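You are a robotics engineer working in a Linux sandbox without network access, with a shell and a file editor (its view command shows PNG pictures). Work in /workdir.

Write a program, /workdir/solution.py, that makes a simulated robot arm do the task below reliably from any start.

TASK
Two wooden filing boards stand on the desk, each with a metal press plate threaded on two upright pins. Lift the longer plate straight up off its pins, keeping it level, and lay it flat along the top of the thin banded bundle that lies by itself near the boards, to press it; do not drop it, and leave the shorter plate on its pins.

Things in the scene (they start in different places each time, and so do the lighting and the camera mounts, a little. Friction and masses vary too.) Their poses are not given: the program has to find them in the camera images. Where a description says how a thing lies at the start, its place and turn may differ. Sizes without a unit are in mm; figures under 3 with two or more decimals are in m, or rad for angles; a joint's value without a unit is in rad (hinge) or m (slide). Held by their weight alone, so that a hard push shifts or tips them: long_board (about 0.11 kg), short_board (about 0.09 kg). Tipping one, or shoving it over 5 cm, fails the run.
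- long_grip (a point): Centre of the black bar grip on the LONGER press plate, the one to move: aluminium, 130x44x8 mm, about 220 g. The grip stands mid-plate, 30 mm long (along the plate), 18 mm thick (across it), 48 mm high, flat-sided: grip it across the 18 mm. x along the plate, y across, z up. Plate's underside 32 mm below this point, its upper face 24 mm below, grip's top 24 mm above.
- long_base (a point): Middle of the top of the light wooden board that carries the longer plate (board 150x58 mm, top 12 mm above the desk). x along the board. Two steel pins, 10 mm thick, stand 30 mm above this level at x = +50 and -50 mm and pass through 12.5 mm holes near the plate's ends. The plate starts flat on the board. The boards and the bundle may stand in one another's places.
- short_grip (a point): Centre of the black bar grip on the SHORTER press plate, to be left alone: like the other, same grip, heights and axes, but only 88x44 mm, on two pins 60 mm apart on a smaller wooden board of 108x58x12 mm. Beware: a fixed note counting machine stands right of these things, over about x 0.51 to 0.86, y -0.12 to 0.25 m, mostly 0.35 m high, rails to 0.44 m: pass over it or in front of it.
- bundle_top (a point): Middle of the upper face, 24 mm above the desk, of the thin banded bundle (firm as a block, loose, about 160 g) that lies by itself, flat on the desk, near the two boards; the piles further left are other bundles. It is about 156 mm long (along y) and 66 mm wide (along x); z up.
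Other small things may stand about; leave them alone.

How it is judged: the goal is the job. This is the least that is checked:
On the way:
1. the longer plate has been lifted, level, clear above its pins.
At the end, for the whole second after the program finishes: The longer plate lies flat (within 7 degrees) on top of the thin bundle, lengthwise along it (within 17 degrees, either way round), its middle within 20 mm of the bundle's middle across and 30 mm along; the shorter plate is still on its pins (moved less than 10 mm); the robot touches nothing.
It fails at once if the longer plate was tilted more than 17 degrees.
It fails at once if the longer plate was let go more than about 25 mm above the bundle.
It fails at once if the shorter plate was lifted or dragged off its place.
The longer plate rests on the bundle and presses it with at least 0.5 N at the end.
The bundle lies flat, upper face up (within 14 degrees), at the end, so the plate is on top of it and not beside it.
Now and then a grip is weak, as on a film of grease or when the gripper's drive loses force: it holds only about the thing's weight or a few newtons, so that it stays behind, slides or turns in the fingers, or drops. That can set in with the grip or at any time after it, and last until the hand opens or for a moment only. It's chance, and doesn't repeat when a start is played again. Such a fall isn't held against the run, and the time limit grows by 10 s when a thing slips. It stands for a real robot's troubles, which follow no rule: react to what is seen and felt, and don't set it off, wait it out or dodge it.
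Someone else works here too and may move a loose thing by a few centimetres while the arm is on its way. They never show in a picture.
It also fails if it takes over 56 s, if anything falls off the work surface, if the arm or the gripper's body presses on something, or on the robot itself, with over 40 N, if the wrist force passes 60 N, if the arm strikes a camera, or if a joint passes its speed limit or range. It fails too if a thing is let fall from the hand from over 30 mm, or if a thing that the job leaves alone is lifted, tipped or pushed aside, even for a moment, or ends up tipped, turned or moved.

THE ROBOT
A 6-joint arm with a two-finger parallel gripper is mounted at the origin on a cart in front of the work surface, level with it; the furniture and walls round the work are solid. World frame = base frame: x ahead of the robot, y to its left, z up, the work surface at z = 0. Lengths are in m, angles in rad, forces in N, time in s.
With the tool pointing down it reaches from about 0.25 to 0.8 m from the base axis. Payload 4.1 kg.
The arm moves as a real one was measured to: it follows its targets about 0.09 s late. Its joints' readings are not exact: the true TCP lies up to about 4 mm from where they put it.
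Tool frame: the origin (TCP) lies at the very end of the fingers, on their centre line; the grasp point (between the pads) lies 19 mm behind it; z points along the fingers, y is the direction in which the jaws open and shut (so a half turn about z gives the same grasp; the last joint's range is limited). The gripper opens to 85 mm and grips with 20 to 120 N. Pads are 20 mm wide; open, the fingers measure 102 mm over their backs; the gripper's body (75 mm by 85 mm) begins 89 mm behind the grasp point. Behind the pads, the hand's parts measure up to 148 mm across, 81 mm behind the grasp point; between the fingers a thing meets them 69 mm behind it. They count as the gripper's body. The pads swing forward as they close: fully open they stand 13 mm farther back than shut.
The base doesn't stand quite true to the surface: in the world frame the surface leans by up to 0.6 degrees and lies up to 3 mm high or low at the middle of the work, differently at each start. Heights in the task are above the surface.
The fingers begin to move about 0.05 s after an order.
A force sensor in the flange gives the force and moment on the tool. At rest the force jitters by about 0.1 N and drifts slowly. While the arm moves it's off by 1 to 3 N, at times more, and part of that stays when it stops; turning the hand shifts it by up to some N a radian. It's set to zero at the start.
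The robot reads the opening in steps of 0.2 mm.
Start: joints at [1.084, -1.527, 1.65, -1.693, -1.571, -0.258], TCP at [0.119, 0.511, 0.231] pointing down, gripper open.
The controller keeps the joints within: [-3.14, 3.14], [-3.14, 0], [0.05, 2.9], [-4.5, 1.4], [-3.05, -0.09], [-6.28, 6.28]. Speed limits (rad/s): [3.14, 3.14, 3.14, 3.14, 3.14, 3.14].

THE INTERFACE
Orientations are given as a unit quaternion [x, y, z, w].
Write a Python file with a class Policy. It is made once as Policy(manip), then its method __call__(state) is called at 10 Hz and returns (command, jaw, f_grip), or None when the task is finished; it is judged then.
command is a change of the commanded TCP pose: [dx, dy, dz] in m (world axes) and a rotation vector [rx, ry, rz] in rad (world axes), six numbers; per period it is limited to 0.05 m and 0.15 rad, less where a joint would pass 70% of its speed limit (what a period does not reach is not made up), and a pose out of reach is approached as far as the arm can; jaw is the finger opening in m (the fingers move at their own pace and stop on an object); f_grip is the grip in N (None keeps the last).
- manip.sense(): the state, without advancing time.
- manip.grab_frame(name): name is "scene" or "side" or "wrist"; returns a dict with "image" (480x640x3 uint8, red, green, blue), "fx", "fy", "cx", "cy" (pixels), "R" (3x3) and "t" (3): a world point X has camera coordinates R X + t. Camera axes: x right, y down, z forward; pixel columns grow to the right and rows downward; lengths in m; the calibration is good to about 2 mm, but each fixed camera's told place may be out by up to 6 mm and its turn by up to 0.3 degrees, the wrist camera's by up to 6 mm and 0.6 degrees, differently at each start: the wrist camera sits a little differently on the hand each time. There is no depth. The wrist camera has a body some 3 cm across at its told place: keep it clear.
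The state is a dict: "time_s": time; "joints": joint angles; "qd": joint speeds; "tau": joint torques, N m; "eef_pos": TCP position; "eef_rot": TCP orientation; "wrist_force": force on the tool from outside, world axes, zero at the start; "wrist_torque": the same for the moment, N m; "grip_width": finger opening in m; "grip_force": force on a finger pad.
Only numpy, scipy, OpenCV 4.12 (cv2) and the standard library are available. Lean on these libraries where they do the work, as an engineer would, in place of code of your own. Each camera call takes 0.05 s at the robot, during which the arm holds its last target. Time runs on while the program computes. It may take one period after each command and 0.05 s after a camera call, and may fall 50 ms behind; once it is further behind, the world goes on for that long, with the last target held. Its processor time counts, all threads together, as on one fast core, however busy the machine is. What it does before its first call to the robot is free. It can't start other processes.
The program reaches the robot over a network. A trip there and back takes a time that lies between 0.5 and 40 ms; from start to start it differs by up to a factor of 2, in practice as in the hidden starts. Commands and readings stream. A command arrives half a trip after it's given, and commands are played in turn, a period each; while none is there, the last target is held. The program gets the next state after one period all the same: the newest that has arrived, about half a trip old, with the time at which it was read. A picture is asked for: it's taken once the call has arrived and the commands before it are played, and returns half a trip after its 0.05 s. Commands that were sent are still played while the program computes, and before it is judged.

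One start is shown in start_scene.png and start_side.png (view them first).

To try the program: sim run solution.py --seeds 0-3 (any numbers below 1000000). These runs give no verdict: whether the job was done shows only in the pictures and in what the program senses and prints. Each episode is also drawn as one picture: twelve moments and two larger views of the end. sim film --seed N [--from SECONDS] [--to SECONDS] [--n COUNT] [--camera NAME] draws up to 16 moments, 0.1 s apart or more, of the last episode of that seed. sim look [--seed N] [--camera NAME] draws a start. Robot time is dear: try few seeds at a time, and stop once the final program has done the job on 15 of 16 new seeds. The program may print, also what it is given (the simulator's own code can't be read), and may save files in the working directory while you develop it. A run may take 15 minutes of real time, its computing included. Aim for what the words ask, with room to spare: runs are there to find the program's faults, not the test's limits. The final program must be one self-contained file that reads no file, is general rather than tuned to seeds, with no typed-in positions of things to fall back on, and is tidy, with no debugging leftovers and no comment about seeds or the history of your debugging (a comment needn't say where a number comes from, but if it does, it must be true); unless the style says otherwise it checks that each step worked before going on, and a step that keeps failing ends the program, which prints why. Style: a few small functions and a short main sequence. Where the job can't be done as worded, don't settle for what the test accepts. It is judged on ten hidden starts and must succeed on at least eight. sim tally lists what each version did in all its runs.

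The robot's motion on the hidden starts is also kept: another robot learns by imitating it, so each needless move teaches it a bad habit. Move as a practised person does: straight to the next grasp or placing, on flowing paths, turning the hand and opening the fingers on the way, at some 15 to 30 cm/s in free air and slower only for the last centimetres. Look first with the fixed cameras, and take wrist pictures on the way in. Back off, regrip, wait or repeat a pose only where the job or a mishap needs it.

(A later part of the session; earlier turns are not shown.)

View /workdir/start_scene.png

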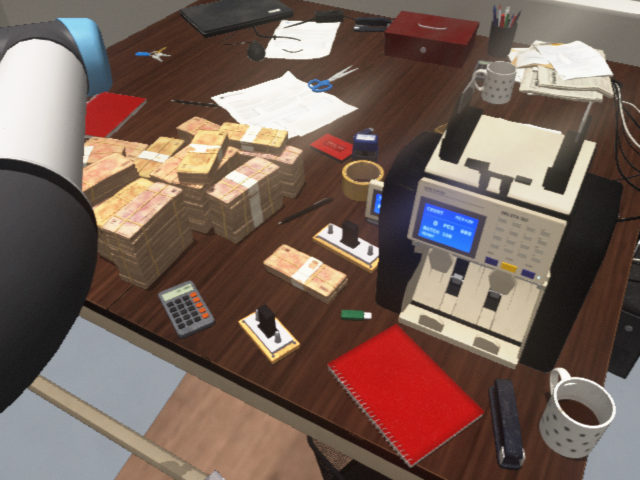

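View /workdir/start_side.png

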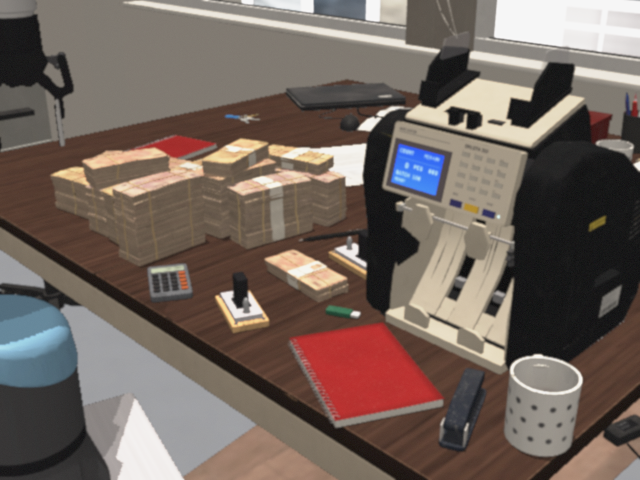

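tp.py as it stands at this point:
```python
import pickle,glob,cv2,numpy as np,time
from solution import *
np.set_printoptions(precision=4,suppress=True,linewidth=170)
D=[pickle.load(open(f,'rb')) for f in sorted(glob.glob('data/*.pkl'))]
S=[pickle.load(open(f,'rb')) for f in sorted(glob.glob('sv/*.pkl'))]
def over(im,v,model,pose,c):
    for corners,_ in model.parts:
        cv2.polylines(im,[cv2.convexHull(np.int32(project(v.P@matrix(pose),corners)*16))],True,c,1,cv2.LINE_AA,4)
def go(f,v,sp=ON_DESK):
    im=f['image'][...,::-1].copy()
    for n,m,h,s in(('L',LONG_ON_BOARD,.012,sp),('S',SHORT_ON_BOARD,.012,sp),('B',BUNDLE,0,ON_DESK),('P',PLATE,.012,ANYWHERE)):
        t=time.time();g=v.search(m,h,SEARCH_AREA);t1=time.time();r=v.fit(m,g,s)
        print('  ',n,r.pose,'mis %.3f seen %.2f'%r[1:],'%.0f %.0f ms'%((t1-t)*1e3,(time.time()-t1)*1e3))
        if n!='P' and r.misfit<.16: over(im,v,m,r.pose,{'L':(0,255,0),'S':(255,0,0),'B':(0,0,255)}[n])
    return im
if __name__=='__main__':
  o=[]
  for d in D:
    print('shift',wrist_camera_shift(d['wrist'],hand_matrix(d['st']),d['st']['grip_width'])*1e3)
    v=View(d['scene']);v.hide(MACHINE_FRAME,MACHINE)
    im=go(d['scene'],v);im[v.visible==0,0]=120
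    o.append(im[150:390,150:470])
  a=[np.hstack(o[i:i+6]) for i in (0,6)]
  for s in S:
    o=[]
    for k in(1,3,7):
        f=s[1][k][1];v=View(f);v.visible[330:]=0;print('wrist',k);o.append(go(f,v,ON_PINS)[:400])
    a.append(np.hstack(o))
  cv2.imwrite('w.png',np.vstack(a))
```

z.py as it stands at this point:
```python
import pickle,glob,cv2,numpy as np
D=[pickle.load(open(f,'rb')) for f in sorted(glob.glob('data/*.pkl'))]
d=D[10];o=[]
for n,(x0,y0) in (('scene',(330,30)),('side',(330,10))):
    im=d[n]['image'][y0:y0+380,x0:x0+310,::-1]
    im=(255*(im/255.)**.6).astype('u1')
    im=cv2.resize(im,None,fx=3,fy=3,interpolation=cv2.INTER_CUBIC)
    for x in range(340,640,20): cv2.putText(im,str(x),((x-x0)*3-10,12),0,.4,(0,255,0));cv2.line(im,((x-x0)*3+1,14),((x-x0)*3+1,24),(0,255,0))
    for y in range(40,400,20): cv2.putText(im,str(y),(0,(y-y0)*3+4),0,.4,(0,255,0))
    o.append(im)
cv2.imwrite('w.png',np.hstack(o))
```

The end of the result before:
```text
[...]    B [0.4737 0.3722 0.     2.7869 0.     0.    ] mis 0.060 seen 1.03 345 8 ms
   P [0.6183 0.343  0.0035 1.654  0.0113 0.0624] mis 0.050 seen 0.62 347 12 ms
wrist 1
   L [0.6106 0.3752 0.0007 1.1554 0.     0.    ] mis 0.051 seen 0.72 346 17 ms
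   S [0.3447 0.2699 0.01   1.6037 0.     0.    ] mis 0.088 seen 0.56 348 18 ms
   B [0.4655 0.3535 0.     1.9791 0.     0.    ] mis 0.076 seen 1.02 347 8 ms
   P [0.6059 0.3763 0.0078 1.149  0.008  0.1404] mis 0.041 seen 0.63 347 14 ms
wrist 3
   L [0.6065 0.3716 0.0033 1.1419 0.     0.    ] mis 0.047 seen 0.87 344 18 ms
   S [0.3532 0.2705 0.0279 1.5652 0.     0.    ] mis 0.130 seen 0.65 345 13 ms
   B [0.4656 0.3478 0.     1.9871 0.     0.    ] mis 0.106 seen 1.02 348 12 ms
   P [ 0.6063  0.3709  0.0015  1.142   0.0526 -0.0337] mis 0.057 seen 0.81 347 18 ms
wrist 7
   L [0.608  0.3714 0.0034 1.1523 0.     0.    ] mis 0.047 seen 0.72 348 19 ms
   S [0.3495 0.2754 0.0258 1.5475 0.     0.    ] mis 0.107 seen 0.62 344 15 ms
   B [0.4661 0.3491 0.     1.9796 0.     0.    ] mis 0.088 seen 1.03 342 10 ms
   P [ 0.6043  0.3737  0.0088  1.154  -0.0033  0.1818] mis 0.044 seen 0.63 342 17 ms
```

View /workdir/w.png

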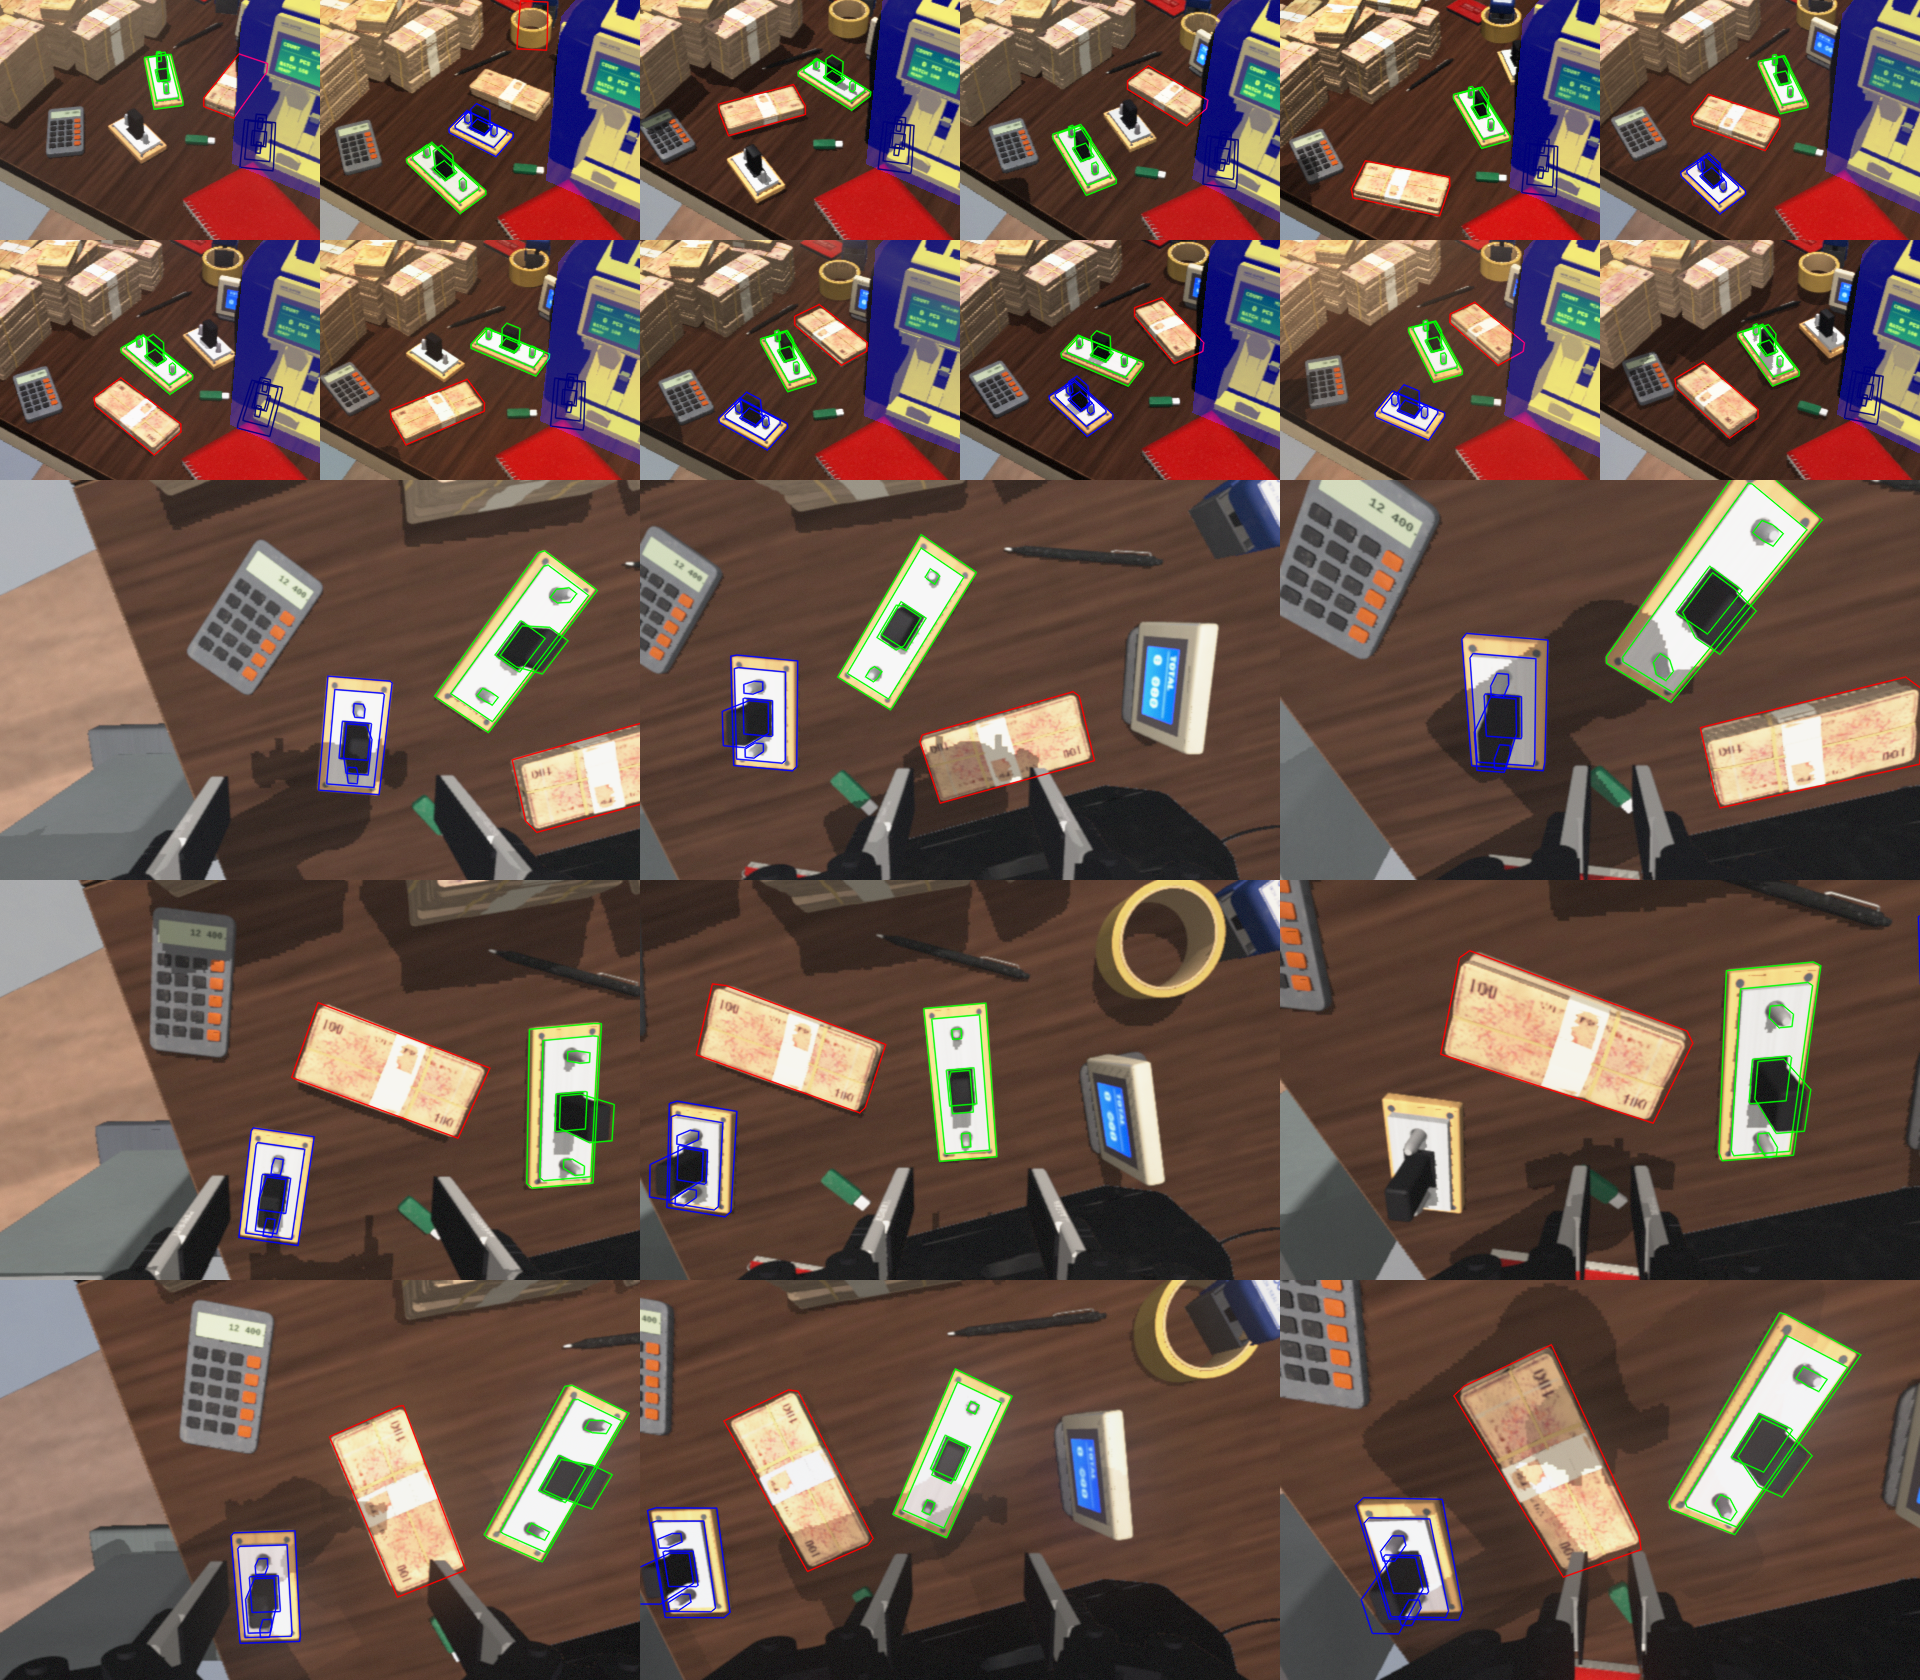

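```bash
cd /workdir; cat > z.py <<'E'
from tp import *
o=[]
for s,k,m,c in((0,7,LONG_ON_BOARD,(.566,.403,.99)),(1,7,LONG_ON_BOARD,(.618,.344,1.66)),(1,3,LONG_ON_BOARD,(.618,.344,1.66)),(2,7,SHORT_ON_BOARD,(.345,.27,1.57)),(1,7,SHORT_ON_BOARD,(.353,.27,1.42)),(0,7,SHORT_ON_BOARD,(.425,.318,1.48))):
    f=S[s][1][k][1];v=View(f);r=v.fit(m,np.array([c[0],c[1],.008,c[2],0,0]),ON_PINS);print(r)
    u,w=np.int32(project(v.P,r.pose[:3]))
    a=np.pad(f['image'][...,::-1],((99,99),(99,99),(0,0)))[w+99-90:w+99+70,u+99-80:u+99+80]
    im=cv2.resize((255*(a/255)**.7).astype('u1'),None,fx=4,fy=4,interpolation=cv2.INTER_CUBIC)
    for corners,_ in m.parts:
        cv2.polylines(im,[cv2.convexHull(np.int32((project(v.P@matrix(r.pose),corners)-(u-80,w-90)+.375)*4))],True,(0,200,0),1,cv2.LINE_AA)
    o.append(im)
cv2.imwrite('w.png',np.vstack([np.hstack(o[:3]),np.hstack(o[3:])]))
E
python3 z.py
```

View /workdir/w.png

```text
Sighting(pose=array([0.5666, 0.4028, 0.0095, 0.9907, 0.    , 0.    ]), misfit=np.float32(0.033949684), seen=np.float32(0.8002133))
Sighting(pose=array([0.6188, 0.3437, 0.0037, 1.6654, 0.    , 0.    ]), misfit=np.float32(0.04427269), seen=np.float32(0.75912243))
Sighting(pose=array([0.617 , 0.3445, 0.0058, 1.6569, 0.    , 0.    ]), misfit=np.float32(0.047201302), seen=np.float32(0.88234574))
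Sighting(pose=array([0.3437, 0.2691, 0.0138, 1.5763, 0.    , 0.    ]), misfit=np.float32(0.08958064), seen=np.float32(0.6483761))
Sighting(pose=array([0.3522, 0.2692, 0.0104, 1.4079, 0.    , 0.    ]), misfit=np.float32(0.080580056), seen=np.float32(0.66330945))
Sighting(pose=array([0.4246, 0.3169, 0.009 , 1.4774, 0.    , 0.    ]), misfit=np.float32(0.050206147), seen=np.float32(0.73860645))
```

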